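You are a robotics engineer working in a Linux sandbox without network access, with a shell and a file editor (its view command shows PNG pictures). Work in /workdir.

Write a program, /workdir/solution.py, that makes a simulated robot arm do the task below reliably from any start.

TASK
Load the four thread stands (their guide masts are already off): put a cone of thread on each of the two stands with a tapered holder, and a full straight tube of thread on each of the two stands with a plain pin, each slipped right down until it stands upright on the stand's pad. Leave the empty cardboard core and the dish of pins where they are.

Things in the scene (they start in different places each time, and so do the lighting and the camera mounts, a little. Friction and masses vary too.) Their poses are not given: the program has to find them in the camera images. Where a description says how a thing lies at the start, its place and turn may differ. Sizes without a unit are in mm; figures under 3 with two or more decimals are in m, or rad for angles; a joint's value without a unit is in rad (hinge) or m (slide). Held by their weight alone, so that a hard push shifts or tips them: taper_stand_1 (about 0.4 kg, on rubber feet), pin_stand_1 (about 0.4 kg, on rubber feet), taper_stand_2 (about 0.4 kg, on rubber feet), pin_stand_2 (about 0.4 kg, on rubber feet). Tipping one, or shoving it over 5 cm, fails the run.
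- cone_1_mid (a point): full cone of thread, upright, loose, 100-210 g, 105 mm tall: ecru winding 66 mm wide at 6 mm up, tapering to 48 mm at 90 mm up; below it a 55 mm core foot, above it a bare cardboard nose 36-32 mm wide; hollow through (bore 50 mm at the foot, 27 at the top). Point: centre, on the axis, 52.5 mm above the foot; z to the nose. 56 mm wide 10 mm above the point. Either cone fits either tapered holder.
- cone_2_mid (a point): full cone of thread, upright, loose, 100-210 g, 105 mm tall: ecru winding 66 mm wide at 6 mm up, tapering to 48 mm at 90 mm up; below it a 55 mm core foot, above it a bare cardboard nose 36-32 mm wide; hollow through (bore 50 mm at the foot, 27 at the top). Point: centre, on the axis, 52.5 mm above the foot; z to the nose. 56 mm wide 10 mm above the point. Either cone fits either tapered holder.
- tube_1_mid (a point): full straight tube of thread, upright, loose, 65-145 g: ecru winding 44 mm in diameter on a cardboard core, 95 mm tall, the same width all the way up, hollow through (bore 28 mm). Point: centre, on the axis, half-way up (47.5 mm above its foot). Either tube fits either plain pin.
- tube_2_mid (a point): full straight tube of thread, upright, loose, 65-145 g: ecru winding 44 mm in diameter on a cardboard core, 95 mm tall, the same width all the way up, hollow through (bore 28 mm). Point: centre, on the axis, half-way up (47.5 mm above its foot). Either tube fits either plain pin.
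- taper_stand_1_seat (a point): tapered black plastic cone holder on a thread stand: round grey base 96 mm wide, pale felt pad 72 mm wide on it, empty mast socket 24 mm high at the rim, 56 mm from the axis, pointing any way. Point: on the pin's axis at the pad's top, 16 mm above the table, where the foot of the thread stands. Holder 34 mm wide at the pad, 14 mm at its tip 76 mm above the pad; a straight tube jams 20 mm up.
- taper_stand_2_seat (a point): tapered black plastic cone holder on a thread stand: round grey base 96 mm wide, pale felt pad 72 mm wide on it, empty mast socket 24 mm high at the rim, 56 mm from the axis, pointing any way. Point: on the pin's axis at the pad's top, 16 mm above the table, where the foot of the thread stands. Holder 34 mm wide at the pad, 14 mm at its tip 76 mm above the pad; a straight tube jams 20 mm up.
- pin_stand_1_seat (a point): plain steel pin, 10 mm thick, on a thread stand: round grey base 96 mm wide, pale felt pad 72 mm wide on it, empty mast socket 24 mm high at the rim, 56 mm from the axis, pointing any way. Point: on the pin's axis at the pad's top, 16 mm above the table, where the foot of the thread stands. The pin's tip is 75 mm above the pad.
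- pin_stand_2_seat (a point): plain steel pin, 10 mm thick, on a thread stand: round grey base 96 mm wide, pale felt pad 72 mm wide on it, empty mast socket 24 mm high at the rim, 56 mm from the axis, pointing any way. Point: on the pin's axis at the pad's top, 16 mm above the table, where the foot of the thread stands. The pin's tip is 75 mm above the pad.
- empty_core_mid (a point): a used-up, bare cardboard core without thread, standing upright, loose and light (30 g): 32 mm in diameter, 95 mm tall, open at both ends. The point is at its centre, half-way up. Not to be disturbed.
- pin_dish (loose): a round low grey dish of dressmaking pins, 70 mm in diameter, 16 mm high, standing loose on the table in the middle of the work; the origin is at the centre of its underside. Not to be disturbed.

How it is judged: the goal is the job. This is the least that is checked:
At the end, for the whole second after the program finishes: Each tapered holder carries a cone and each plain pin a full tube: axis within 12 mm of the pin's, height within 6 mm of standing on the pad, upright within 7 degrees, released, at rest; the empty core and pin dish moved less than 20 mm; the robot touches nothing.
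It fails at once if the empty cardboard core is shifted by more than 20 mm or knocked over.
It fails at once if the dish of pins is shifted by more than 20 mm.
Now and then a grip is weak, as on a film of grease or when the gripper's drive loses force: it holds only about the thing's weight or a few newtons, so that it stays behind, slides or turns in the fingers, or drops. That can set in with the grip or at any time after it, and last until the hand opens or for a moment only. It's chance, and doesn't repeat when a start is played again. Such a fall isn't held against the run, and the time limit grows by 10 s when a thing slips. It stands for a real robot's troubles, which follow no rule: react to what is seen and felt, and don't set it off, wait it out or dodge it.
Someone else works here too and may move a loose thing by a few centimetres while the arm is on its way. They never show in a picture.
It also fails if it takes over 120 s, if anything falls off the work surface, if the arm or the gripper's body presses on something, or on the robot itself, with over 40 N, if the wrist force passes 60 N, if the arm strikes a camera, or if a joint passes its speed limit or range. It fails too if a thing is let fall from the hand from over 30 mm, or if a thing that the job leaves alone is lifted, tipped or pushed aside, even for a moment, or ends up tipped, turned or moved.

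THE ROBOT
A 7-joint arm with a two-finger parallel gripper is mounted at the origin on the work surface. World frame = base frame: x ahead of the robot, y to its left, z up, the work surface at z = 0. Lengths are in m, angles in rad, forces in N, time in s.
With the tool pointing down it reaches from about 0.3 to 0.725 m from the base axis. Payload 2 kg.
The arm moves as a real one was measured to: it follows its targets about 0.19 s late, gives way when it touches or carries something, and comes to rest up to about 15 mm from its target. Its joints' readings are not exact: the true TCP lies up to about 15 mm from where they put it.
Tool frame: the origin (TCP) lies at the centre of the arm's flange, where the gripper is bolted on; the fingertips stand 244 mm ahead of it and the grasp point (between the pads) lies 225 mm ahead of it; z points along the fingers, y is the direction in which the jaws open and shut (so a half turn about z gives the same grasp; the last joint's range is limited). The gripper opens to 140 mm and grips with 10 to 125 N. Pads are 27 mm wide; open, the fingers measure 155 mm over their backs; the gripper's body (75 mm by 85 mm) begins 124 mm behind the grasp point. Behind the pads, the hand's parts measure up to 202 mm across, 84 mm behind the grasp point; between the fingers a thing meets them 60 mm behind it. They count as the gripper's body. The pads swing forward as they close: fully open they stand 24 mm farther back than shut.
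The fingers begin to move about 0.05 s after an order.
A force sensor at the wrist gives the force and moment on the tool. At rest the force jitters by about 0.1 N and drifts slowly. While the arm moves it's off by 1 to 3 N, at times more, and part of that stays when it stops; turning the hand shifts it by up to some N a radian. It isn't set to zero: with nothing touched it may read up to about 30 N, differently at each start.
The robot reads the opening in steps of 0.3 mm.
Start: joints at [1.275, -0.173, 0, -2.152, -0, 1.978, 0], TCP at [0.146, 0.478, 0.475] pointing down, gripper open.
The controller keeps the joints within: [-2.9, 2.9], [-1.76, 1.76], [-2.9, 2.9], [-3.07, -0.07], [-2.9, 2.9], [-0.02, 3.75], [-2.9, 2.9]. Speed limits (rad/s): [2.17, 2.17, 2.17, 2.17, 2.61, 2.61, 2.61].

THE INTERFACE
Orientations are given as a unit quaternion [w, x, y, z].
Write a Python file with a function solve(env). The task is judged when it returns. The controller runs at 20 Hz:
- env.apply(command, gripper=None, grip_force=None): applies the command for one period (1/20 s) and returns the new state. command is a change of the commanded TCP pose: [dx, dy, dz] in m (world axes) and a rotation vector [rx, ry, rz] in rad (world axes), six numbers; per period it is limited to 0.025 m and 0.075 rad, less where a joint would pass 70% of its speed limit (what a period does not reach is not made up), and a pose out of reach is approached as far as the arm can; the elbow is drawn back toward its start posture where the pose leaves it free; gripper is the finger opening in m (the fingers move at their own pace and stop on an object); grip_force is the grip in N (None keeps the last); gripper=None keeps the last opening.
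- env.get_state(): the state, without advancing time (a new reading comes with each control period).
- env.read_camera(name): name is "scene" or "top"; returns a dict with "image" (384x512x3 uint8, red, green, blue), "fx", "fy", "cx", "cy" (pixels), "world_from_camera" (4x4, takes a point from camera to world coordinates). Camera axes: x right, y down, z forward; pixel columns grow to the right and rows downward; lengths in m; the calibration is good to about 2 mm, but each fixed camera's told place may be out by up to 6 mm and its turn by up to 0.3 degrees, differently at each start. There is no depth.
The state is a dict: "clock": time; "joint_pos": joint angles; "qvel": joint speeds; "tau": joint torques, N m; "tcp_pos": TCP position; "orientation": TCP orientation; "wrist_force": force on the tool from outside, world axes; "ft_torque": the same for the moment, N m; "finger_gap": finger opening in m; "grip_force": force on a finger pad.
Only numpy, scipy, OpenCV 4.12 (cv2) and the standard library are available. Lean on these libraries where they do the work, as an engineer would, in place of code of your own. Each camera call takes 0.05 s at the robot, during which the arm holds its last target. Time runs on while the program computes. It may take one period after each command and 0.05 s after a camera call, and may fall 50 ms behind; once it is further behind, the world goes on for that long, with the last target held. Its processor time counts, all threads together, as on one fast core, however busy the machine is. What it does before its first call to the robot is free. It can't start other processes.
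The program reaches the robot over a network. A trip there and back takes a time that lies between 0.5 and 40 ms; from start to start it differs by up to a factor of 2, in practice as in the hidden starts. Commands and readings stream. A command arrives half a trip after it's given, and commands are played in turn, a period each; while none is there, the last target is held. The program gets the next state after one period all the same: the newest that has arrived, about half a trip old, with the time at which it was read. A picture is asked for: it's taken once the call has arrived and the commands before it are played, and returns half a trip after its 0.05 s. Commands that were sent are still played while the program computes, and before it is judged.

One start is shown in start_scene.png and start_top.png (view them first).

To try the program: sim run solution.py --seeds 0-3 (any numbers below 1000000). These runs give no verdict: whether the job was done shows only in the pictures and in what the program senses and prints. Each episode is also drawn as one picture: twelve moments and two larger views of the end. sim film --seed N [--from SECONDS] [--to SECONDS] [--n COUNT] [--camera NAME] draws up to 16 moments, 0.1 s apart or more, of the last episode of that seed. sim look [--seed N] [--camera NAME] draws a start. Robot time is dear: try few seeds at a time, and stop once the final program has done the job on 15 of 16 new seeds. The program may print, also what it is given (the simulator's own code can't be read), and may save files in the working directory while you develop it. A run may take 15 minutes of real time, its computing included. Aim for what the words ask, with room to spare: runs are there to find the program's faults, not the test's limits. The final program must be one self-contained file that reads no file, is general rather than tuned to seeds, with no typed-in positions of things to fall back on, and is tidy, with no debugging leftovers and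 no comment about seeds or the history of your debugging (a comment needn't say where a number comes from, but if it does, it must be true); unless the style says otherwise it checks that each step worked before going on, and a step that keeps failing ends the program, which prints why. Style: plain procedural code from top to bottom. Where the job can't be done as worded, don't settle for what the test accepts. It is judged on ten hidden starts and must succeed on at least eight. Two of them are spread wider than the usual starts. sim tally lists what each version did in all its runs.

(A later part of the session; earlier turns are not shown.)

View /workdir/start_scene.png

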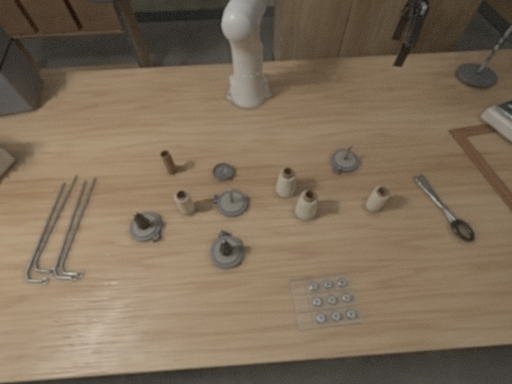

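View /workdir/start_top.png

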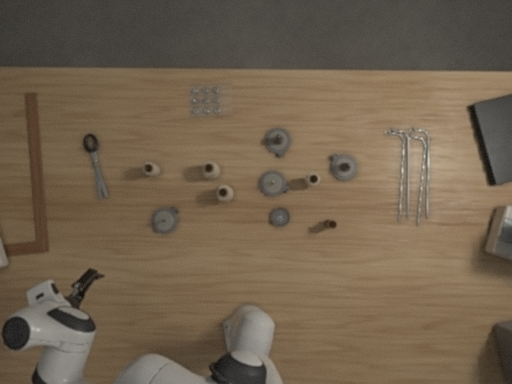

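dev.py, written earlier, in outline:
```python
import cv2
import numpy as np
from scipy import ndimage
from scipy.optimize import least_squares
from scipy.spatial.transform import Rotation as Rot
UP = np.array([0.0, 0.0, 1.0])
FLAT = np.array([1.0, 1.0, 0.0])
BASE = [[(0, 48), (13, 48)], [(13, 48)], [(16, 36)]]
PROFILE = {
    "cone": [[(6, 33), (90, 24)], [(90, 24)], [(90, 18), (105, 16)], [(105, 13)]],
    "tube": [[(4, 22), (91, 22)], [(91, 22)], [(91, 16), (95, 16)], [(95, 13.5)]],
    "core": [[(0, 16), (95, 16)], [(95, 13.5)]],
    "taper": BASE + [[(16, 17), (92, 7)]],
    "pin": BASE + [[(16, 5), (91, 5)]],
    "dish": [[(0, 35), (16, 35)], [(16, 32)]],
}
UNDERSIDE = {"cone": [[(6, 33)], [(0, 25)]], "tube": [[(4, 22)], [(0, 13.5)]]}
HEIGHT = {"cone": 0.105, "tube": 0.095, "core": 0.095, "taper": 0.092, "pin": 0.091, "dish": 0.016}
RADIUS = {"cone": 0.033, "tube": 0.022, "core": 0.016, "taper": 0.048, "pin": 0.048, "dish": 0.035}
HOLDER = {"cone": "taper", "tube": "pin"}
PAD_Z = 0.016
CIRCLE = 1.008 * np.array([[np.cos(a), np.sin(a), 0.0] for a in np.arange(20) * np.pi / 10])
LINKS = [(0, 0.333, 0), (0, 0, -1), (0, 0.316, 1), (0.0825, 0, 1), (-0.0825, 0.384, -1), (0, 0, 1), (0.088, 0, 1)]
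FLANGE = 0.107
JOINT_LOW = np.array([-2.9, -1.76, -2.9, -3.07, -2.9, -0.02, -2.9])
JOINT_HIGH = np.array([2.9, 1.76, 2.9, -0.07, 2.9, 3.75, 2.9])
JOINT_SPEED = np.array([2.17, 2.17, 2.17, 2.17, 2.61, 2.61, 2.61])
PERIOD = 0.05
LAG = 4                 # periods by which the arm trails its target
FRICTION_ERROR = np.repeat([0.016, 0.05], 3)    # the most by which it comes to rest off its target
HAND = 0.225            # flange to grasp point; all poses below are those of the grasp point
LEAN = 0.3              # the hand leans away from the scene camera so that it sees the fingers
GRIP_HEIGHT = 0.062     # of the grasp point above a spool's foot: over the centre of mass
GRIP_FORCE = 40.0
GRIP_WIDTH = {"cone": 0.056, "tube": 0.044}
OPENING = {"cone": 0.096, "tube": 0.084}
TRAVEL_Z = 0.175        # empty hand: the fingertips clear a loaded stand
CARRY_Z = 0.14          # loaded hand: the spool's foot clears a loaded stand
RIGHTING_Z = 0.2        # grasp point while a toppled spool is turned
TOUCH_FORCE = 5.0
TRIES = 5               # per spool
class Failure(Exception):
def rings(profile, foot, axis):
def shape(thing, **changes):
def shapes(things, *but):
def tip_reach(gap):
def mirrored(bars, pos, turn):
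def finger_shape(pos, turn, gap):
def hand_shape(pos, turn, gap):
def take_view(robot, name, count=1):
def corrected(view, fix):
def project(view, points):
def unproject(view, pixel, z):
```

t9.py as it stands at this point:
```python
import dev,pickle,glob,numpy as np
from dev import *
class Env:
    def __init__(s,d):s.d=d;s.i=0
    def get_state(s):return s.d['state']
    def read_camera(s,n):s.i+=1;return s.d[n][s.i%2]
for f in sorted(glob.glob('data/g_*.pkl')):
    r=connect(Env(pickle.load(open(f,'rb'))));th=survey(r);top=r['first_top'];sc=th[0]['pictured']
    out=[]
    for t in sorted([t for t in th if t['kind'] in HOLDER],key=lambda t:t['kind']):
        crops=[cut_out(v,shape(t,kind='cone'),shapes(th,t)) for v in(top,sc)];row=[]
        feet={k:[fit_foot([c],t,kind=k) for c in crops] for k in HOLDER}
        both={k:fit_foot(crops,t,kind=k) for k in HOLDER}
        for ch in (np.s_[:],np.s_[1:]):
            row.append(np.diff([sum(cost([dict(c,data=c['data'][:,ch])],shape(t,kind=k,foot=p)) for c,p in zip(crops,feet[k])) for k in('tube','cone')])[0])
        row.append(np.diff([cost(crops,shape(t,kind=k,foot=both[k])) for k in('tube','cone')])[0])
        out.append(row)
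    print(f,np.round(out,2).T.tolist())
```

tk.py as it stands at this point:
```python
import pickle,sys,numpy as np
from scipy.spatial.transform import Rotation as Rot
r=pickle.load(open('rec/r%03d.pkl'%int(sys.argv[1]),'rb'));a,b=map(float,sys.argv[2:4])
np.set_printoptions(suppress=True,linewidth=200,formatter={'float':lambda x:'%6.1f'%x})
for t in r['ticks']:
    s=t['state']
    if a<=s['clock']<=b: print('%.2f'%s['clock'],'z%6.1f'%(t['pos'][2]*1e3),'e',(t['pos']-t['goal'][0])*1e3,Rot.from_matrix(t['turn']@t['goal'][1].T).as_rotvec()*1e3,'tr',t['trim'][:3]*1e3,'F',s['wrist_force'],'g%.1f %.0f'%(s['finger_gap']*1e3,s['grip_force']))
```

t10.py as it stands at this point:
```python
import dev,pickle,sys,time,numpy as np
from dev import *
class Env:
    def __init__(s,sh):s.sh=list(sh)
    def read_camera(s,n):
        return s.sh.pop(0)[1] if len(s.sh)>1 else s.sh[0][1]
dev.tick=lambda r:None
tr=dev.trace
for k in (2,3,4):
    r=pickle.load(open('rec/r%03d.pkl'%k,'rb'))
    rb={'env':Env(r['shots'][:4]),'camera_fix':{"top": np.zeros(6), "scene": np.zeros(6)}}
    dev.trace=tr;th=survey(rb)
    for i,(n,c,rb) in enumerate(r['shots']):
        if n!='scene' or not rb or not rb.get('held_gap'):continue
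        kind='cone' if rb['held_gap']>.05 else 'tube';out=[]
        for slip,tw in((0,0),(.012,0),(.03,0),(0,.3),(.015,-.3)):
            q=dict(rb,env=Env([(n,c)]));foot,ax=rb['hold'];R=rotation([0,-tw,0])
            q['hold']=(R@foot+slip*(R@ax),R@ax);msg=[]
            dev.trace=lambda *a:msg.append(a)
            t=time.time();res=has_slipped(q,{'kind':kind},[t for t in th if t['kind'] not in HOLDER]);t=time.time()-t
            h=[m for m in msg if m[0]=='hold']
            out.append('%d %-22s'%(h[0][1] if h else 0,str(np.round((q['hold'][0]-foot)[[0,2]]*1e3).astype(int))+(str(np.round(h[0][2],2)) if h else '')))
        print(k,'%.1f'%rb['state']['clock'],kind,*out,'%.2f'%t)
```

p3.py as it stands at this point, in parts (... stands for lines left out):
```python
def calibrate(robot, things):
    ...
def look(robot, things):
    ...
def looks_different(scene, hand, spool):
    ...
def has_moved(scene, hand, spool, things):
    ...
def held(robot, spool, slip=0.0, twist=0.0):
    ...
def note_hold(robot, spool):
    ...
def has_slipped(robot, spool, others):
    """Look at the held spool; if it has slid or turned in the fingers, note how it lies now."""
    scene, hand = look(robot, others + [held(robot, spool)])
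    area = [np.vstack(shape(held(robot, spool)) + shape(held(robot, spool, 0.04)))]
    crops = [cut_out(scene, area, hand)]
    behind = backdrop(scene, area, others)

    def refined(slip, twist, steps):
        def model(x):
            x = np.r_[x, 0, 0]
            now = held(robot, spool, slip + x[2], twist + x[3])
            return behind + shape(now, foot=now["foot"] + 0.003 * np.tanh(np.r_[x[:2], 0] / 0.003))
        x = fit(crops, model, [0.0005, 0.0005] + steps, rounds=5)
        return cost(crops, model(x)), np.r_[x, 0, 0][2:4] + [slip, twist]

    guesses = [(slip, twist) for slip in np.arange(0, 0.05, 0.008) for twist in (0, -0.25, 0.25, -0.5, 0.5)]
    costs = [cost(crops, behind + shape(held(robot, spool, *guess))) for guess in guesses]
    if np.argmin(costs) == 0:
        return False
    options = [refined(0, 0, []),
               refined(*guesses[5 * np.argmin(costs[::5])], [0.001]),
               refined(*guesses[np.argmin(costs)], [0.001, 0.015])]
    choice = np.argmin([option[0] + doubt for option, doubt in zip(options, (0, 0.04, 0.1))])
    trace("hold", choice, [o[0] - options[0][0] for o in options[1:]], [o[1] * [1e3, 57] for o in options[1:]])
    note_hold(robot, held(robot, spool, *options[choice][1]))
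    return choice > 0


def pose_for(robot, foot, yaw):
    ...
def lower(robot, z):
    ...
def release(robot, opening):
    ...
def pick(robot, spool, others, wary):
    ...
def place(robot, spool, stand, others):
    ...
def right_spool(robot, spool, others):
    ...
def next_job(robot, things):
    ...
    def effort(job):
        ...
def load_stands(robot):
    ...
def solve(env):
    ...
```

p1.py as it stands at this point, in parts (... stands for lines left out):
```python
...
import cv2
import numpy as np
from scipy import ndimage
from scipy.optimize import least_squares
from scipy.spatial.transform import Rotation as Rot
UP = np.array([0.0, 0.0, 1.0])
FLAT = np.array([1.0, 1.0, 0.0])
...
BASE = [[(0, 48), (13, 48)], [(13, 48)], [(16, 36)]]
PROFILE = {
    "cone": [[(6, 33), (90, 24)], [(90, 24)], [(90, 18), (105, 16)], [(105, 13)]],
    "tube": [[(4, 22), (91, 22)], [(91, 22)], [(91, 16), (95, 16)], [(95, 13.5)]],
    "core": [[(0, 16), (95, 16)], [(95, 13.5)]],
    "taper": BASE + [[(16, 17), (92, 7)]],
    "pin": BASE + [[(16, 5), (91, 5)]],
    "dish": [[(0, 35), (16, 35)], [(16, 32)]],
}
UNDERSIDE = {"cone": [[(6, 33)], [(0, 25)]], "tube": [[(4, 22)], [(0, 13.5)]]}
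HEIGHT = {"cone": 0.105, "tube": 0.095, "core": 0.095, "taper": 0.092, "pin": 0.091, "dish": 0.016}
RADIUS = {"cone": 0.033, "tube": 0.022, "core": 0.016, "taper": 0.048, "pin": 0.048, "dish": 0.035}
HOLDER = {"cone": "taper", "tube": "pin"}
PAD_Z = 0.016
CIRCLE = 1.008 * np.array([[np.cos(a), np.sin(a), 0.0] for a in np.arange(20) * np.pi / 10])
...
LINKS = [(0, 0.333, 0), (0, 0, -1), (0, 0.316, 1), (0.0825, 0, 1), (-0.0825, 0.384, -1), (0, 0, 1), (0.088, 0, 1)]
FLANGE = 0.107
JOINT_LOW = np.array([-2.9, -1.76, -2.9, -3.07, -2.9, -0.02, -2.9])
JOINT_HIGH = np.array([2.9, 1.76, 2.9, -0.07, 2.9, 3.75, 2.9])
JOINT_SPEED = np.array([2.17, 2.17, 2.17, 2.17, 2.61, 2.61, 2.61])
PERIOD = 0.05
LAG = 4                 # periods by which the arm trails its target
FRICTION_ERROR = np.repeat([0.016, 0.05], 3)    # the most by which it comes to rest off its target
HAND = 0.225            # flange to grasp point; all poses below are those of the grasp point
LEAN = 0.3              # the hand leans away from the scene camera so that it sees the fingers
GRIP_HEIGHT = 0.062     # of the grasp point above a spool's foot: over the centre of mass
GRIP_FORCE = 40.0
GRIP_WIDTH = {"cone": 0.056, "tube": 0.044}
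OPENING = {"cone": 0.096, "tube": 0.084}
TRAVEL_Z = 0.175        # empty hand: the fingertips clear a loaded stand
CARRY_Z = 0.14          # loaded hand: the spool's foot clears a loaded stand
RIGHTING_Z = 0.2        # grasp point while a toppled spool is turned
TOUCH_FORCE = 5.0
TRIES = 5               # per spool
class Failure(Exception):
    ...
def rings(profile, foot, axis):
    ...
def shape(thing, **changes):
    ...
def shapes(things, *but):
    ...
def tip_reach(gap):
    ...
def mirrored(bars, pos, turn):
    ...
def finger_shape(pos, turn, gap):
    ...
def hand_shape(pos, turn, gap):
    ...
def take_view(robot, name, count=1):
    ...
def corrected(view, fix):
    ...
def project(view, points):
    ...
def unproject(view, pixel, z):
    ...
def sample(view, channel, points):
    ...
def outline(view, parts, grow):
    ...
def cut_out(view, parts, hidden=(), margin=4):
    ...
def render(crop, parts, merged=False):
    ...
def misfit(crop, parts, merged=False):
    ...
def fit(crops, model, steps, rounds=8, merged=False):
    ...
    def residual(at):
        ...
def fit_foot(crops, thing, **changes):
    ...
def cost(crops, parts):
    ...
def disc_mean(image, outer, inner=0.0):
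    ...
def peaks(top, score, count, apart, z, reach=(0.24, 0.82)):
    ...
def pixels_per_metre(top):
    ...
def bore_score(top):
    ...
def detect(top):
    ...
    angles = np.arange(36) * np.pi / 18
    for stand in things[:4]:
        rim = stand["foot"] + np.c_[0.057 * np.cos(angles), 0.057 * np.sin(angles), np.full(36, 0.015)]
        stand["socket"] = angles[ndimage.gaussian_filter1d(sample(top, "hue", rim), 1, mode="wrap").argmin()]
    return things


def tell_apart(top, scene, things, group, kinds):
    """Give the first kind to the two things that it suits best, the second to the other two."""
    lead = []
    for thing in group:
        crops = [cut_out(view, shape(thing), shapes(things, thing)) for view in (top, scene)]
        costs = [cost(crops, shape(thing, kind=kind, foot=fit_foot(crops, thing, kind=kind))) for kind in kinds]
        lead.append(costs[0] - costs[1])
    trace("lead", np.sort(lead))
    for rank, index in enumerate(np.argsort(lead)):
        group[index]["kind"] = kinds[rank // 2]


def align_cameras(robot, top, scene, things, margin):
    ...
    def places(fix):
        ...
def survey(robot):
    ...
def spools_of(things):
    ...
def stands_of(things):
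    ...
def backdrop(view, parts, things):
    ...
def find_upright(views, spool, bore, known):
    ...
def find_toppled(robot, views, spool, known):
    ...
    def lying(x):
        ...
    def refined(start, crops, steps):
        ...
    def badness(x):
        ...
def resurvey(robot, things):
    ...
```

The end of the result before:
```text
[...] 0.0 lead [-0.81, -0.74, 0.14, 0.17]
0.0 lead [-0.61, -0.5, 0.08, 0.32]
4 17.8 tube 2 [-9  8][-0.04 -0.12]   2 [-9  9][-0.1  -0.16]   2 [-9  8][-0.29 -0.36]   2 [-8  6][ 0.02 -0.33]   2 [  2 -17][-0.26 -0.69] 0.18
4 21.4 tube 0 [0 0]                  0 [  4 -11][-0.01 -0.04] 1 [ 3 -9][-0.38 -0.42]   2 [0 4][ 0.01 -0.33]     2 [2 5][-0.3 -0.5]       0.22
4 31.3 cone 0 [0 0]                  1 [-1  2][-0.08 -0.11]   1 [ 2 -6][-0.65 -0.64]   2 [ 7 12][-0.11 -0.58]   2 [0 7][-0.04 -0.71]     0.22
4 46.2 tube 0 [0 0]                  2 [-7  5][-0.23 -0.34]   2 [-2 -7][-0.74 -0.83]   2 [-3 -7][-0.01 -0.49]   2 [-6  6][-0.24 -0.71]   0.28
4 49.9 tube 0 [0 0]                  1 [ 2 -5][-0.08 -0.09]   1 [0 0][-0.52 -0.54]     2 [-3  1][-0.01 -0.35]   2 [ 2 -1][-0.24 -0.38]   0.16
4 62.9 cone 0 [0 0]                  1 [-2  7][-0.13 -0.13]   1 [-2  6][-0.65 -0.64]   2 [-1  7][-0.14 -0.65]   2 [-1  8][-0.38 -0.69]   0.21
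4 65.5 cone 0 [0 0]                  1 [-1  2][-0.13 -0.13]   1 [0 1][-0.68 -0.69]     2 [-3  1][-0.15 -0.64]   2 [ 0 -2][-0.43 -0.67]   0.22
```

```bash
cd /workdir; sed -i 's/(0, 0.04, 0.1)/(0, 0.08, 0.2)/' p3.py; cat > t9.py <<'E'
import dev,pickle,glob,numpy as np
from dev import *
dev.trace=lambda *a:None
class Env:
    def __init__(s,sh):s.sh=list(sh)
    def read_camera(s,n):
        c=s.sh.pop(0);s.sh.append(c);return c
S=[]
for f in sorted(glob.glob('data/g_*.pkl')):
    d=pickle.load(open(f,'rb'));S.append(d['top'][:2]+d['scene'][:2])
for k in (1,2):S.append([c for n,c,_ in pickle.load(open('rec/r%03d.pkl'%k,'rb'))['shots'][:4]])
for sh in S:
    r={'env':Env(sh),'camera_fix':{"top": np.zeros(6), "scene": np.zeros(6)}};th=survey(r);top=take_view(r,'top',2);sc=take_view(r,'scene',2)
    out=[]
    for t in sorted(spools_of(th),key=lambda t:t['kind']):
        crops=[cut_out(v,shape(t,kind='cone'),shapes(th,t)) for v in(top,sc)];row=[]
        both={k:fit_foot(crops,t,kind=k) for k in HOLDER}
        row.append(np.diff([cost(crops,shape(t,kind=k,foot=both[k])) for k in('tube','cone')])[0])
        # bore height
        b=[]
        for v in (top,sc):
            P=t['foot']+UP*HEIGHT[t['kind']];m=lambda x:[rings([(0,13.5)],P+[*x,0],UP)]
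            x=fit([cut_out(v,m([0,0]),margin=2)],m,[.0005]*2);b.append(project(v,P+[*x,0]))
        zs=np.arange(.07,.13,.0005);row.append(1e3*zs[np.argmin([np.linalg.norm(unproject(top,b[0],z)-unproject(sc,b[1],z)) for z in zs])])
        # paleness area
        c=cut_out(top,shape(t,kind='cone'),shapes(th,t),2);pale=np.maximum(-c['data'][:,1]/4/c['data'][:,0],0)
        row.append(pale.sum()/np.sort(pale)[-15:].mean())
        out.append(row)
    print(np.round(out,2).T.tolist())
E
OMP_NUM_THREADS=1 python3 t9.py
```

```text
[[-0.66, -0.68, -0.06, 0.74], [103.5, 108.0, 95.5, 93.5], [150.14, 152.62, 121.02, 111.27]]
[[-0.5, -0.99, 0.09, 0.45], [102.5, 104.5, 95.0, 91.5], [139.53, 212.55, 100.21, 109.32]]
[[-0.33, -0.47, 0.15, 0.11], [105.5, 100.5, 94.0, 91.0], [141.67, 191.29, 93.67, 96.56]]
[[-0.28, -0.97, 0.0, 0.36], [109.0, 105.0, 97.5, 93.5], [118.77, 152.73, 93.08, 129.0]]
[[-0.49, -0.7, 0.1, 0.32], [104.0, 106.0, 95.5, 95.5], [180.71, 187.86, 111.37, 105.1]]
[[-0.46, -0.46, 0.11, 0.22], [105.5, 104.5, 93.5, 94.0], [131.05, 170.79, 111.28, 100.66]]
[[-0.67, -0.54, 0.17, 0.17], [107.0, 105.0, 93.5, 92.5], [174.35, 185.09, 92.14, 114.34]]
[[-0.56, -0.5, 0.59, 0.38], [104.5, 101.5, 90.0, 91.5], [149.55, 126.83, 108.87, 116.99]]
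[[-0.43, -0.56, 0.1, -0.07], [107.5, 107.5, 97.0, 94.5], [126.59, 150.1, 95.57, 123.18]]
[[-0.6, -0.61, -0.04, 0.25], [108.0, 106.0, 95.5, 95.0], [167.79, 164.39, 116.6, 97.25]]
[[-0.78, -0.76, 0.27, 0.11], [98.5, 106.0, 94.5, 96.0], [183.74, 175.02, 110.76, 119.24]]
[[-0.54, -0.71, 0.35, 0.1], [106.0, 104.5, 91.0, 91.0], [172.08, 166.61, 107.82, 117.86]]
[[-0.39, -0.58, -0.12, 0.68], [103.0, 105.0, 95.0, 92.0], [157.15, 201.35, 122.78, 125.79]]
```

```bash
cd /workdir; python3 - <<'E'
s=open('p1.py').read()
def rep(a,b):
    global s
    assert a in s,a
    s=s.replace(a,b)
rep('''def tell_apart(''','''def bore_height(views, thing):
    """The height of a spool's bore, triangulated from the two views."""
    rough = thing["foot"] + 0.1 * UP
    pixels = []
    for view in views:
        crop = cut_out(view, [rings([(0, 16)], rough, UP)], margin=2)
        shift = fit([crop], lambda x: [rings([(0, 13.5)], rough + [*x, 0], UP)], [0.0005] * 2)
        pixels.append(project(view, rough + [*shift, 0]))
    return min(np.arange(0.09, 0.11, 0.0005),
               key=lambda z: np.linalg.norm(unproject(views[0], pixels[0], z) - unproject(views[1], pixels[1], z)))


def tell_apart(''')
rep('''        lead.append(costs[0] - costs[1])
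''','''        lead.append(costs[0] - costs[1])
        if kinds[0] == "cone":
            lead[-1] -= 40 * (bore_height((top, scene), thing) - 0.1)
''')
open('p1.py','w').write(s)
E
cat p1.py p2.py p3.py tail.py > dev.py; sed -i 's/^dev.trace=.*/dev.trace=lambda a,b:print(np.round(b,2),end=" ")/; s/^    out=\[\]/    print();continue/' t9.py; OMP_NUM_THREADS=1 python3 t9.py; sim run dev.py --seeds 3,5,6
```

```text
[-0.91 -0.8   0.1   0.14] [-0.9  -0.57 -0.36  0.97] 
[-0.81 -0.7   0.11  0.18] [-1.07 -0.8   0.39  0.83] 
[-0.75 -0.66  0.05  0.08] [-0.44 -0.43  0.37  0.4 ] 
[-0.76 -0.61  0.1   0.13] [-0.77 -0.57  0.28  0.73] 
[-0.82 -0.72  0.15  0.16] [-0.93 -0.64  0.17  0.51] 
[-0.72 -0.59  0.09  0.13] [-0.54 -0.53  0.32  0.51] 
[-0.82 -0.74  0.13  0.14] [-0.94 -0.62  0.34  0.4 ] 
[-0.98 -0.91  0.15  0.16] [-0.73 -0.57  0.5   1.02] 
[-0.8  -0.49  0.04  0.09] [-0.66 -0.61  0.02  0.37] 
[-0.95 -0.67  0.11  0.13] [-0.85 -0.73 -0.19  0.26] 
[-0.84 -0.77  0.13  0.19] [-0.69 -0.67  0.26  0.49] 
[-0.97 -0.88  0.11  0.31] [-0.58 -0.51  0.35  0.48] 
[-0.72 -0.52  0.04  0.05] [-0.74 -0.38 -0.25  0.86] 
seed 3: ran (73.01 s, 1.72 s of it while the program computed)
  peaks (forces smoothed over 0.04 s; joint_speed as a share of its limit): {'wrist_N': 21.75, 'joint_speed': 0.59}; upsets: ['cone_1 was moved 25 mm at 3.4 s']
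  printed:
    0.0 lead [-0.73, -0.59, 0.07, 0.12]
    0.0 lead [-0.54, -0.53, 0.27, 0.51]
    4.1 sight 0.95 [-2.11, 5.2]
    7.4 contact [-10.89, 0.28, 18.36] [420.46, -99.88, 22.53]
    7.4 touch 1.79
    7.4 pick cone [0.51, -0.22, 0.06, 0.3, 0.3] 0.03
    10.5 sight 0.84 [0.79, 1.05]
    10.5 there cone [-9.86, 11.83, 0.0]
    Looking again for a cone: it had been moved.
    13.9 bores [0.99, 0.99, 0.91, 0.91, 0.86]
    13.9 pick tube [0.34, 0.31, 0.06, -0.36, 0.3] 0.05
    17.5 sight 0.94 [0.06, -3.75]
    17.5 there tube [-0.15, -0.09, 0.0]
    17.5 like 0.99 1.0
    19.1 sight 0.79 [1.46, -2.06]
    19.1 there tube [-0.21, -0.2, 0.0]
    19.1 like 0.96 0.99
    19.5 grip tube 44.24
    20.9 sight 0.9 [-1.23, 1.51]
    20.9 place [0.43, 0.19, 0.02] -0.24
    22.9 sight 0.88 [-0.94, 1.08]
    25.9 contact [-2.98, -0.15, 5.57] [435.28, 194.91, 81.55]
    25.9 seat [1.29, 0.14, 1.58]
    26.4 pick cone [0.62, 0.28, 0.06, -0.46, 0.3] 0.08
    29.3 sight 0.76 [-0.28, 0.56]
    29.3 there cone [0.38, 0.06, 0.0]
    29.3 like 0.99 1.0
    30.9 sight 0.69 [0.25, -1.64]
    30.9 there cone [0.11, 0.17, 0.0]
    30.9 like 0.97 1.0
    31.2 grip cone 55.62
    32.6 sight 0.78 [0.0, 1.09]
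    32.6 place [0.58, 0.09, 0.02] -0.12
    34.8 sight 0.82 [-0.15, 1.34]
    38.0 contact [-2.27, -0.44, 5.17] [577.85, 87.9, 79.6]
    38.0 seat [1.38, 0.0, -0.81]
    38.6 pick cone [0.5, -0.19, 0.06, 0.24, 0.3] 0.05
    41.9 sight 0.88 [0.88, 0.92]
    41.9 there cone [0.27, 0.17, 0.0]
    41.9 like 0.99 1.0
    43.5 sight 0.8 [0.06, 0.61]
    43.5 there cone [0.32, 0.14, 0.0]
    43.5 like 0.99 1.0
    43.9 grip cone 54.98
    45.4 sight 0.86 [0.76, 0.13]
    45.4 place [0.59, -0.34, 0.02] 0.46
    47.8 sight 0.86 [0.18, 0.04]
    47.8 hold 0 [-0.01, -0.01] [[4.06, 0.0], [5.11, 0.33]]
    51.0 contact [-1.81, 0.96, 5.37] [592.44, -339.37, 80.96]
    51.0 seat [1.37, 0.13, 0.07]
    51.6 pick tube [0.57, -0.07, 0.06, 0.16, 0.3] 0.03
    54.9 sight 0.9 [0.38, 0.3]
    54.9 there tube [0.19, -0.06, 0.0]
    54.9 like 0.99 1.0
    56.4 sight 0.77 [0.24, 0.08]
    56.4 there tube [0.73, -0.12, 0.0]
    56.4 like 0.97 1.0
    56.8 grip tube 43.92
    58.2 sight 0.88 [-0.02, 0.63]
    58.2 place [0.32, -0.33, 0.02] 0.33
    61.4 sight 0.93 [-0.36, 0.12]
    65.8 contact [-1.36, 1.11, 5.31] [321.37, -331.56, 80.71]
    65.8 seat [1.04, -0.39, -0.38]
    71.1 bores [1.01, 0.97, 0.91, 0.86, 0.56]
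    71.1 on stand tube [0.95, -0.49, -2.64]
    71.1 on stand tube [6.59, 2.57, 4.2]
    71.1 on stand cone [1.65, 0.07, -0.64]
    71.1 on stand cone [3.55, 2.25, -0.87]
    All four stands are seen to be loaded after 71 s.
    saved rec/r006.pkl
seed 5: ran (69.91 s, 1.52 s of it while the program computed)
  peaks (forces smoothed over 0.04 s; joint_speed as a share of its limit): {'wrist_N': 16.78, 'joint_speed': 0.63}
  printed:
    0.0 lead [-0.76, -0.61, 0.11, 0.12]
    0.0 lead [-0.69, -0.58, 0.3, 0.72]
    5.0 sight 0.93 [-0.49, 6.33]
    9.2 contact [-3.44, 1.07, 6.21] [540.44, -140.29, 22.72]
    9.2 touch 2.11
    9.2 pick cone [0.71, -0.05, 0.06, 0.16, 0.3] 0.06
    12.3 sight 0.84 [0.31, 0.44]
    12.3 there cone [-0.65, 1.02, 0.0]
    12.3 like 0.99 1.0
    13.9 sight 0.78 [-0.11, -1.76]
    13.9 there cone [-0.8, -0.18, 0.0]
    13.9 like 0.83 1.0
    14.3 grip cone 55.3
    15.7 sight 0.82 [0.79, 0.83]
    15.7 place [0.48, -0.01, 0.02] -0.01
    18.8 sight 0.84 [-0.21, -0.31]
    21.9 contact [-2.3, 0.13, 5.19] [484.8, -9.22, 77.49]
    21.9 seat [1.7, -0.12, 0.3]
    22.4 pick tube [0.62, 0.31, 0.06, -0.51, 0.3] 0.07
    25.9 sight 0.78 [-0.55, -2.62]
    25.9 there tube [0.5, 0.18, 0.0]
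    25.9 like 1.0 1.0
    28.0 sight 0.68 [-0.14, -0.78]
    28.0 there tube [0.67, -2.79, 0.0]
    28.0 like 0.87 1.0
    28.4 grip tube 44.24
    29.8 sight 0.81 [-0.5, 0.67]
    29.8 place [0.66, 0.13, 0.02] -0.35
    31.8 sight 0.78 [-0.36, 0.46]
    34.9 contact [-1.94, 0.68, 5.24] [663.31, 127.41, 80.23]
    34.9 seat [0.81, -0.31, -0.08]
    35.5 pick tube [0.5, -0.25, 0.06, 0.37, 0.3] 0.09
    38.9 sight 0.86 [0.35, 2.49]
    38.9 there tube [1.02, 0.29, 0.0]
    38.9 like 0.99 1.0
    40.5 sight 0.75 [0.28, 0.79]
    40.5 there tube [0.2, -0.34, 0.0]
    40.5 like 0.92 1.0
    40.9 grip tube 44.24
    42.3 sight 0.81 [-0.36, -0.39]
    42.3 place [0.53, 0.11, 0.02] -0.31
    45.3 sight 0.84 [0.02, 0.02]
    48.2 contact [-3.14, 0.07, 5.54] [530.5, 109.71, 79.49]
    48.2 seat [1.48, 0.27, 2.45]
    48.8 pick cone [0.35, 0.32, 0.06, -0.39, 0.3] 0.14
    52.0 sight 0.88 [-0.78, -0.31]
    52.0 there cone [-0.21, 0.04, 0.0]
    52.0 like 0.97 1.0
    53.6 sight 0.74 [0.61, -1.1]
    53.6 there cone [4.81, -1.74, 0.0]
    53.6 like 0.83 1.0
    54.0 grip cone 54.98
    55.4 sight 0.82 [-1.04, 1.13]
    55.4 place [0.37, -0.39, 0.02] 0.44
    59.4 sight 0.91 [0.37, 1.17]
    62.5 contact [-2.41, 2.5, 10.95] [370.09, -385.66, 79.38]
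    62.5 seat [3.52, 1.19, -0.63]
    68.0 bores [0.92, 0.88, 0.88, 0.87, 0.82]
    68.0 on stand tube [1.67, -0.89, -1.89]
    68.0 on stand tube [-0.67, -0.09, -3.67]
    68.0 on stand cone [2.36, -0.47, 3.02]
    68.0 on stand cone [1.36, 1.63, -0.39]
    All four stands are seen to be loaded after 68 s.
    saved rec/r007.pkl
seed 6: ran (69.81 s, 1.7 s of it while the program computed)
  peaks (forces smoothed over 0.04 s; joint_speed as a share of its limit): {'wrist_N': 9.15, 'joint_speed': 0.67}
  printed:
    0.0 lead [-0.81, -0.77, 0.13, 0.15]
    0.0 lead [-0.95, -0.61, 0.36, 0.39]
    5.0 sight 0.96 [-1.81, 4.61]
    8.3 contact [-3.84, 0.29, 6.61] [579.42, -119.59, 23.42]
    8.3 touch 2.74
    8.3 pick cone [0.67, -0.24, 0.06, 0.59, 0.3] 0.12
    11.6 sight 0.69 [1.31, 0.19]
    11.6 there cone [-1.62, 0.14, 0.0]
    11.6 like 0.91 1.0
    13.2 sight 0.62 [0.07, -0.27]
    13.2 there cone [-1.5, -0.4, 0.0]
    13.2 like 0.88 1.0
    13.5 grip cone 55.62
    15.0 sight 0.73 [0.46, 0.55]
    15.0 place [0.66, 0.01, 0.02] -0.07
    17.4 sight 0.81 [-1.72, -0.37]
    20.5 contact [-2.47, -0.14, 5.15] [664.37, 7.98, 80.02]
    20.5 seat [1.17, -0.15, 1.51]
    21.1 pick tube [0.54, -0.01, 0.06, 0.01, 0.3] 0.02
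    23.3 sight 0.88 [-0.97, -0.4]
    23.3 there tube [1.04, -0.22, 0.0]
    23.3 like 0.92 1.0
    23.3 like 0.97 0.68
    25.2 sight 0.8 [1.09, -1.2]
    25.2 there tube [0.69, -0.48, 0.0]
    25.2 like 0.95 1.0
    25.6 grip tube 42.98
    27.0 sight 0.84 [-0.98, 0.63]
    27.0 place [0.34, -0.25, 0.02] 0.24
    30.0 sight 0.79 [-1.53, 0.16]
    33.0 contact [-2.75, 0.86, 6.01] [345.39, -247.64, 78.24]
    33.0 seat [1.75, -0.44, -0.47]
    33.5 pick tube [0.47, 0.06, 0.06, -0.16, 0.3] 0.02
    36.9 sight 0.89 [0.69, -1.35]
    36.9 there tube [-0.61, 0.18, 0.0]
    36.9 like 0.89 1.0
    39.0 sight 0.81 [0.03, -2.86]
    39.0 there tube [1.46, 0.69, 0.0]
    39.0 like 0.96 1.0
    39.4 grip tube 43.29
    40.8 sight 0.79 [-0.28, 0.51]
    40.8 place [0.47, -0.33, 0.02] 0.47
    43.9 sight 0.82 [-0.8, -0.02]
    47.3 contact [-1.74, 0.26, 7.09] [469.93, -330.8, 75.86]
    47.3 seat [1.79, 0.26, -3.01]
    47.9 pick cone [0.46, 0.44, 0.06, -0.48, 0.3] 0.12
    54.5 sight 0.82 [-0.35, -0.77]
    54.5 there cone [-1.39, 0.79, 0.0]
    54.5 like 0.95 1.0
    56.5 sight 0.72 [0.87, -1.87]
    56.5 there cone [-1.48, 0.66, 0.0]
    56.5 like 0.88 1.0
    56.8 grip cone 55.93
    58.3 sight 0.81 [-1.06, 1.82]
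    58.3 place [0.49, 0.2, 0.02] -0.3
    60.7 sight 0.76 [-1.12, 0.65]
    63.8 contact [-2.62, -0.41, 5.47] [493.77, 197.52, 77.33]
    63.8 seat [1.87, 0.19, -0.55]
    67.8 bores [0.86, 0.69, 0.68, 0.64, 0.62]
    67.8 on stand tube [2.77, 2.7, 2.31]
    67.8 on stand cone [-3.01, -0.81, -3.23]
    67.8 on stand cone [0.92, -1.27, -0.26]
    67.8 on stand tube [7.41, 2.64, 1.33]
    All four stands are seen to be loaded after 68 s.
    saved rec/r005.pkl
seed 3 drawn, picture: /workdir/pics/film_20_3.png
seed 5 drawn, picture: /workdir/pics/film_20_5.png
seed 6 drawn, picture: /workdir/pics/film_20_6.png
3 run
```

```bash
cd /workdir; python3 tk.py 5 47.9 54.5 | awk 'NR%4==0'; python3 - <<'E'
import pickle,numpy as np
np.set_printoptions(suppress=True,linewidth=200,precision=2)
for t in pickle.load(open('rec/r005.pkl','rb'))['ticks']:
    s=t['state']
    if 48<s['clock']<54.5 and int(s['clock']*20)%5==0:print(round(s['clock'],1),s['joint_pos'],s['qvel'])
E
cat > inject.py <<'E'

# development harness: let go of the first spool(s) part-way through the carry
_place, _tick = place, tick
_plan = {"n": 0, "left": None}
def place(robot, spool, stand, others):
    _plan["n"] += 1
    if _plan["n"] in DROPS:
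        _plan["left"] = DROPS[_plan["n"]]
    return _place(robot, spool, stand, others)
def tick(robot, *a, **k):
    if _plan["left"] is not None:
        _plan["left"] -= 1
        if _plan["left"] == 0: robot["gap"] = robot["held_gap"] + 0.012; trace("INJECT")
        if _plan["left"] == -6: robot["gap"] = 0.0; _plan["left"] = None
    return _tick(robot, *a, **k)
E
(cat p1.py p2.py p3.py tail.py inject.py; echo 'DROPS={1:20,3:16}') > devdrop.py; sim run devdrop.py --seeds 7-8 | grep -v -E 'sight|like|there'
```

```text
48.0 [-0.7   0.18 -0.02 -2.25  0.48  2.5  -1.57] [-0.03 -0.    0.03  0.   -0.   -0.   -0.  ]
48.3 [-0.7   0.17 -0.02 -2.25  0.47  2.5  -1.57] [-0.01 -0.11 -0.    0.03 -0.14 -0.03  0.09]
48.5 [-0.71  0.11 -0.02 -2.22  0.42  2.42 -1.52] [-0.04 -0.33  0.    0.17 -0.21 -0.5   0.26]
48.8 [-0.72  0.03 -0.02 -2.19  0.38  2.32 -1.47] [-0.03 -0.23 -0.    0.04 -0.09 -0.25  0.14]
49.0 [-0.72  0.01 -0.02 -2.19  0.37  2.29 -1.45] [-0.   -0.   -0.   -0.   -0.02 -0.02  0.03]
49.3 [-0.72  0.01 -0.01 -2.2   0.37  2.29 -1.42] [ 0.01 -0.08  0.13 -0.14 -0.   -0.    0.25]
49.5 [-0.69 -0.05  0.04 -2.28  0.37  2.33 -1.31] [ 0.2  -0.39  0.25 -0.5   0.    0.29  0.65]
49.8 [-0.63 -0.18  0.12 -2.43  0.37  2.41 -1.1 ] [ 0.3  -0.55  0.44 -0.62 -0.    0.33  1.05]
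50.0 [-0.54 -0.31  0.26 -2.57  0.37  2.48 -0.78] [ 0.37 -0.52  0.67 -0.48  0.    0.23  1.43]
50.3 [-0.45 -0.42  0.45 -2.65  0.37  2.52 -0.4 ] [ 0.32 -0.32  0.79 -0.14 -0.    0.07  1.56]
50.5 [-0.4  -0.47  0.64 -2.65  0.36  2.53 -0.02] [ 0.12 -0.06  0.77  0.11 -0.17  0.    1.48]
50.8 [-0.39 -0.46  0.83 -2.59  0.28  2.53  0.35] [-0.06  0.15  0.79  0.38 -0.47 -0.    1.54]
51.0 [-0.47 -0.38  1.07 -2.45  0.12  2.49  0.75] [-0.59  0.46  1.13  0.68 -0.86 -0.31  1.63]
51.3 [-0.7  -0.26  1.41 -2.29 -0.07  2.41  1.07] [-1.25  0.4   1.45  0.49 -0.42 -0.2   0.75]
51.5 [-1.   -0.23  1.72 -2.18 -0.05  2.37  1.13] [-0.77 -0.12  0.8   0.45  0.42 -0.22  0.  ]
51.8 [-1.11 -0.31  1.85 -2.07  0.07  2.31  1.13] [-0.25 -0.43  0.3   0.36  0.46 -0.22  0.  ]
52.0 [-1.13 -0.4   1.87 -2.02  0.15  2.28  1.13] [-0.01 -0.27 -0.    0.07  0.21 -0.03 -0.05]
52.3 [-1.14 -0.45  1.87 -2.    0.2   2.26  1.12] [-0.07 -0.22  0.    0.22  0.22 -0.2  -0.03]
52.5 [-1.17 -0.52  1.88 -1.92  0.25  2.2   1.11] [-0.12 -0.29  0.08  0.33  0.21 -0.23 -0.  ]
52.8 [-1.19 -0.59  1.89 -1.86  0.3   2.16  1.11] [-0.04 -0.25 -0.    0.14  0.16 -0.08 -0.  ]
53.0 [-1.19 -0.63  1.89 -1.85  0.33  2.15  1.11] [-0.   -0.09 -0.01 -0.    0.11 -0.   -0.07]
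53.3 [-1.19 -0.64  1.88 -1.85  0.36  2.15  1.08] [ 0.   -0.01 -0.07 -0.    0.08 -0.02 -0.1 ]
53.5 [-1.19 -0.65  1.86 -1.85  0.37  2.15  1.06] [ 0.08 -0.   -0.1  -0.03  0.06 -0.02 -0.06]
53.8 [-1.16 -0.65  1.84 -1.86  0.39  2.14  1.05] [ 0.1  -0.01 -0.07 -0.07  0.04 -0.   -0.02]
54.0 [-1.14 -0.65  1.83 -1.87  0.4   2.14  1.05] [ 0.03 -0.03 -0.03 -0.03  0.04 -0.   -0.02]
54.3 [-1.14 -0.66  1.82 -1.88  0.41  2.14  1.04] [-0.   -0.04 -0.02 -0.    0.04  0.   -0.03]
seed 7: ran (114.92 s, 3.9 s of it while the program computed)
  peaks (forces smoothed over 0.04 s; joint_speed as a share of its limit): {'wrist_N': 10.64, 'joint_speed': 0.61}
  printed:
    0.0 lead [-0.99, -0.91, 0.15, 0.16]
    0.0 lead [-0.7, -0.56, 0.52, 1.0]
    6.8 contact [-4.98, -0.27, 9.07] [440.41, 59.81, 23.76]
    6.8 touch 3.1
    6.8 pick tube [0.53, -0.28, 0.06, 0.45, 0.3] 0.02
    12.7 grip tube 43.92
    14.1 place [0.59, -0.38, 0.02] 0.54
    15.0 INJECT
    15.8 hold 1 [-0.09, -0.12] [[36.15, 0.0], [54.81, -7.15]]
    15.8 seat [0.68, 0.02, 91.12]
    Looking again for a tube: it slipped out of the fingers.
    20.5 bores [1.0, 0.99, 0.95, 0.88, 0.85]
    20.5 on stand tube [-5.66, 6.54, -5.71]
    20.5 pick tube [0.45, 0.33, 0.06, 0.1, 0.3] 0.03
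    25.6 grip tube 44.24
    27.1 place [0.62, 0.21, 0.02] -0.52
    32.7 contact [-2.61, 0.18, 5.96] [625.09, 204.86, 79.03]
    32.7 seat [0.95, -0.68, 0.39]
    33.3 pick cone [0.56, 0.1, 0.06, -0.19, 0.3] 0.02
    37.8 grip cone 54.35
    39.2 place [0.5, -0.13, 0.02] 0.1
    40.0 INJECT
    40.5 seat [-87.96, 80.9, 128.61]
    Looking again for a cone: it slipped out of the fingers.
    44.2 bores [1.01, 0.94, 0.9, 0.88, 0.45]
    44.2 on stand tube [-5.91, 6.53, -5.11]
    44.2 on stand tube [-0.1, -0.39, -5.36]
    44.2 toppled cone [0.3, 0.1, 0.03] 0.19
    44.2 lying [-5.23, 0.59, 177.42, -2.0, 0.86]
    44.2 right cone [0.29, 0.1, 0.03, -0.03, -0.3] [0.4, 0.14, 0.04, -1.16, -0.3]
    50.7 grip 58.46 4.26
    56.2 contact [-1.56, -1.11, 6.64] [400.28, 140.26, 34.88]
    Looking again for a cone: it had toppled and had to be picked up first.
    61.4 bores [1.0, 0.94, 0.9, 0.88, 0.47]
    61.4 on stand tube [-5.46, 7.34, -2.21]
    61.4 on stand tube [-0.08, -0.39, -5.34]
    61.4 toppled cone [0.4, 0.14, 0.03] 0.19
    61.4 lying [0.6, -3.01, 113.84, -2.49, -2.47]
    61.4 right cone [0.4, 0.14, 0.03, -1.14, 0.57] [0.4, 0.14, 0.05, -1.14, -1.15]
    68.8 grip 58.46 6.98
    77.2 contact [-0.09, -0.82, 5.22] [399.93, 140.46, 48.98]
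    Looking again for a cone: it had toppled and had to be picked up first.
    82.6 bores [1.01, 1.01, 0.94, 0.91, 0.88]
    82.6 on stand tube [-0.08, -0.41, -5.33]
    82.6 on stand tube [-5.57, 6.94, -4.23]
    82.6 pick cone [0.4, 0.15, 0.06, -0.17, 0.3] 0.02
    87.9 grip cone 54.35
    89.3 place [0.5, -0.13, 0.02] 0.1
    91.7 hold 0 [-0.02, -0.02] [[8.84, 0.0], [8.42, 0.23]]
    94.8 contact [-2.96, -0.48, 5.4] [500.19, -127.83, 79.74]
    94.8 seat [2.06, 0.09, 0.21]
    95.4 pick cone [0.51, 0.23, 0.06, -0.41, 0.3] 0.04
    100.6 grip cone 54.67
    102.0 place [0.42, -0.28, 0.02] 0.33
    104.6 hold 0 [-0.02, -0.01] [[7.38, 0.0], [7.18, 1.28]]
    107.8 contact [-2.43, 0.63, 6.13] [419.39, -279.65, 77.32]
    107.8 seat [1.61, -0.37, -0.28]
    112.9 bores [0.99, 0.96, 0.94, 0.91, 0.88]
    112.9 on stand tube [-0.17, -0.39, -5.55]
    112.9 on stand tube [-5.82, 6.62, -4.7]
    112.9 on stand cone [3.37, 1.68, -1.46]
    112.9 on stand cone [2.94, 1.02, -3.1]
    All four stands are seen to be loaded after 113 s.
    saved rec/r009.pkl
seed 8: ran (78.78 s, 3.02 s of it while the program computed)
  peaks (forces smoothed over 0.04 s; joint_speed as a share of its limit): {'wrist_N': 12.37, 'joint_speed': 0.65}; upsets: ['cone_1 was moved 16 mm at 5.2 s']
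  printed:
    0.0 lead [-0.78, -0.48, 0.04, 0.1]
    0.0 lead [-0.67, -0.59, 0.02, 0.36]
    7.0 contact [-4.76, -0.36, 9.39] [439.59, -2.54, 23.69]
    7.0 touch 3.07
    7.0 pick cone [0.41, -0.19, 0.06, 0.18, 0.3] 0.03
    Looking again for a cone: it had been moved.
    13.0 bores [1.0, 0.99, 0.97, 0.91, 0.81]
    13.0 pick cone [0.42, -0.18, 0.06, 0.17, 0.3] 0.04
    19.2 grip cone 55.62
    20.6 place [0.64, -0.32, 0.02] 0.5
    21.6 INJECT
    22.7 hold 0 [-0.0, -0.01] [[-0.81, 0.0], [38.22, -17.18]]
    22.7 seat [3.17, 1.84, 127.29]
    Looking again for a cone: it slipped out of the fingers.
    27.4 bores [1.0, 0.99, 0.97, 0.91, 0.82]
    27.4 pick cone [0.58, -0.27, 0.06, 0.02, 0.3] 0.02
    Looking again for a cone: it was not between the fingers.
    38.2 bores [1.01, 0.99, 0.96, 0.91, 0.81]
    38.2 pick cone [0.58, -0.27, 0.06, 0.02, 0.3] 0.02
    Looking again for a cone: it was not between the fingers.
    48.9 bores [1.0, 0.99, 0.97, 0.91, 0.81]
    48.9 pick cone [0.58, -0.27, 0.06, 0.02, 0.3] 0.02
    55.6 grip cone 58.46
    57.0 hold 0 [-0.06, -0.12] [[10.5, 0.0], [13.07, 12.23]]
    57.0 place [0.64, -0.32, 0.02] 0.5
    59.0 hold 1 [-0.14, -0.17] [[14.29, 0.0], [14.55, 4.3]]
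    60.7 hold 0 [-0.04, -0.06] [[-1.39, 0.0], [-0.52, 6.95]]
    64.9 seat [0.44, 0.37, -17.9]
    65.5 pick tube [0.56, -0.13, 0.06, 0.16, 0.3] 0.03
    70.9 grip tube 43.92
    72.3 place [0.55, 0.17, 0.02] -0.27
    73.2 INJECT
    73.7 seat [-152.04, -151.59, 129.48]
    Looking again for a tube: it slipped out of the fingers.
    76.7 bores [1.01, 0.99, 0.96, 0.82, 0.66]
    76.7 on stand cone [-2.57, 18.18, -15.51]
    Stopped: a cone is still not on its stand after 5 tries.
    saved rec/r008.pkl
seed 7 drawn, picture: /workdir/pics/film_22_7.png
seed 8 drawn, picture: /workdir/pics/film_22_8.png
2 run
Traceback (most recent call last):
  File "/workdir/tk.py", line 7, in <module>
    if a<=s['clock']<=b: print('%.2f'%s['clock'],'z%6.1f'%(t['pos'][2]*1e3),'e',(t['pos']-t['goal'][0])*1e3,Rot.from_matrix(t['turn']@t['goal'][1].T).as_rotvec()*1e3,'tr',t['trim'][:3]*1e3,'F',s['wrist_force'],'g%.1f %.0f'%(s['finger_gap']*1e3,s['grip_force']))
                                                                                                                            ~~~~~~~~~^~~~~~~~~~~~~~~
ValueError: matmul: Input operand 1 does not have enough dimensions (has 0, gufunc core with signature (n?,k),(k,m?)->(n?,m?) requires 1)
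```

```bash
cd /workdir; sed -i "s/t\['goal'\]\[0\]/t['goal'][:3]/; s/t\['goal'\]\[1\]/Rot.from_euler('ZYX',[t['goal'][3],-t['goal'][4],np.pi]).as_matrix()/" tk.py
cat > sv.py <<'E'
import pickle,sys,numpy as np,cv2,dev
r=pickle.load(open('rec/r%03d.pkl'%int(sys.argv[1]),'rb'));P=np.array([*map(float,sys.argv[2:4]),.05]);a,b=map(float,sys.argv[4:6])
ims=[];last={}
for n,c,rb in r['shots']:
    if not rb or not a<=rb['state']['clock']<=b or last.get(n)==rb['state']['clock']:continue
    last[n]=rb['state']['clock']
    class E:
        def read_camera(s,n):return c
    v=dev.take_view(dict(rb,env=E()),n);uv=dev.project(v,P).astype(int)-45
    im=cv2.resize(np.pad(c['image'],((50,50),(50,50),(0,0)))[uv[1]+50:uv[1]+140,uv[0]+50:uv[0]+140],None,fx=4,fy=4,interpolation=cv2.INTER_CUBIC)
    im=np.clip(im*1.3,0,255).astype(np.uint8)[...,::-1].copy()
    cv2.putText(im,'%s %.1f'%(n,rb['state']['clock']),(5,20),0,.6,(255,255,255));ims.append(im)
ims=ims[:25]
while len(ims)%5:ims.append(ims[0]*0)
cv2.imwrite('z.png',np.vstack([np.hstack(ims[i:i+5]) for i in range(0,len(ims),5)]))
E
python3 sv.py 8 .6 -.29 22 77
```

View /workdir/z.png

```bash
cd /workdir; sim film --seed 7 --from 44 --to 80 --n 16
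```

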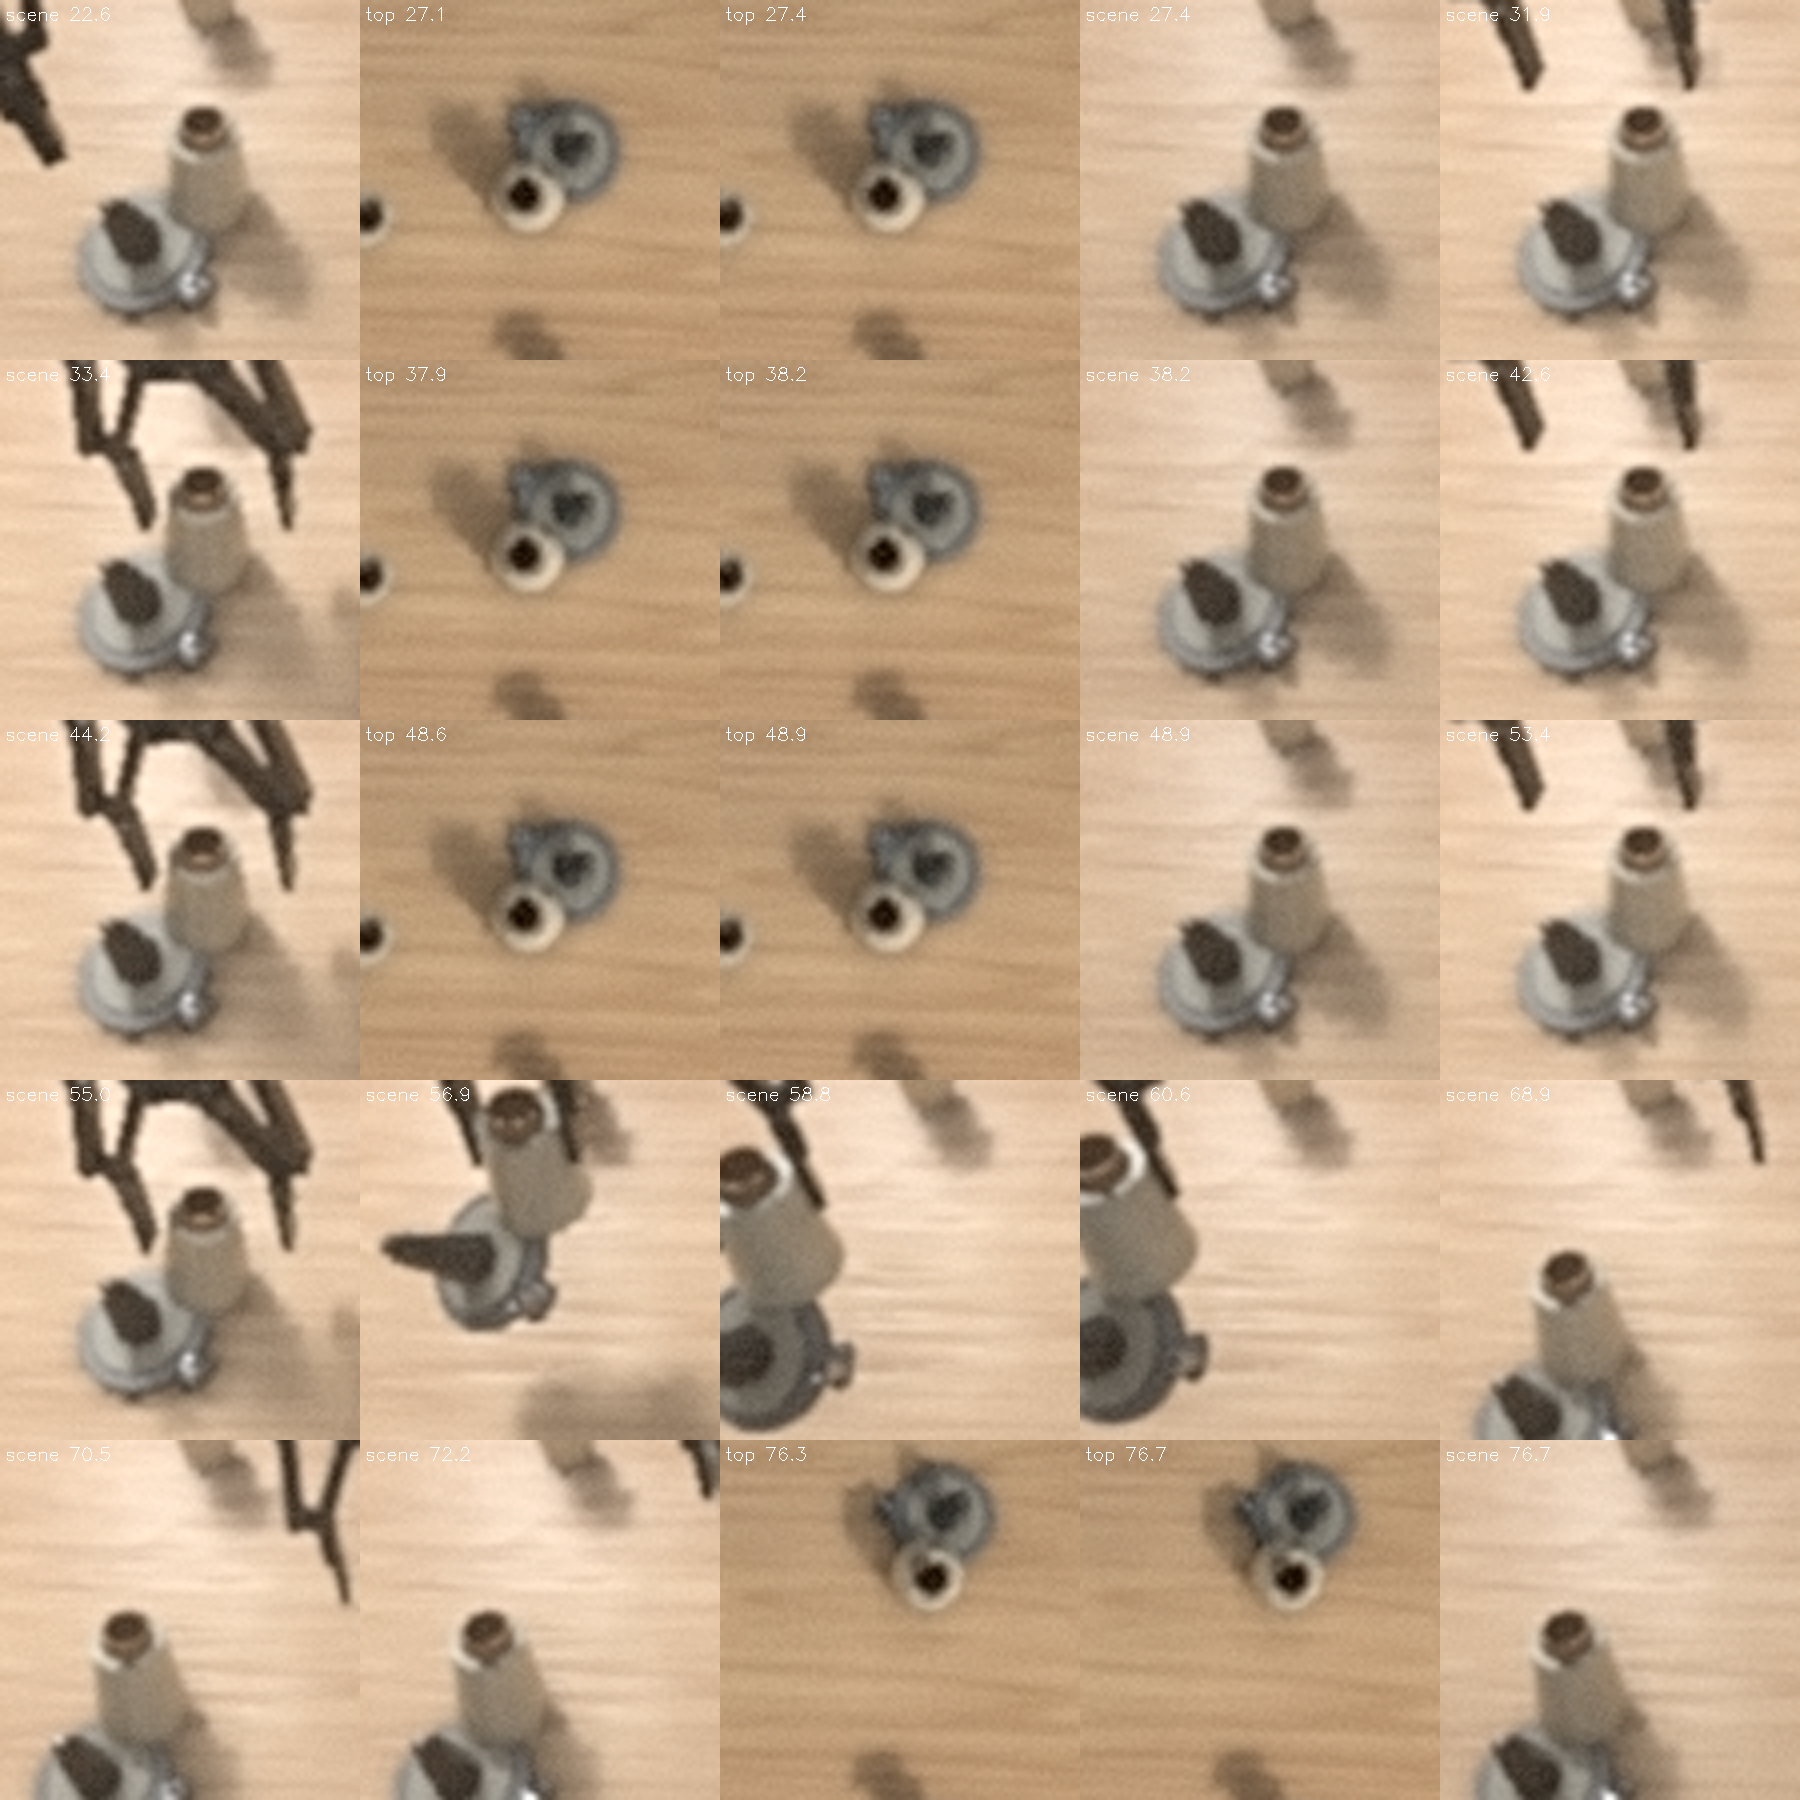

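```text
picture: /workdir/pics/part_0_7.png
```

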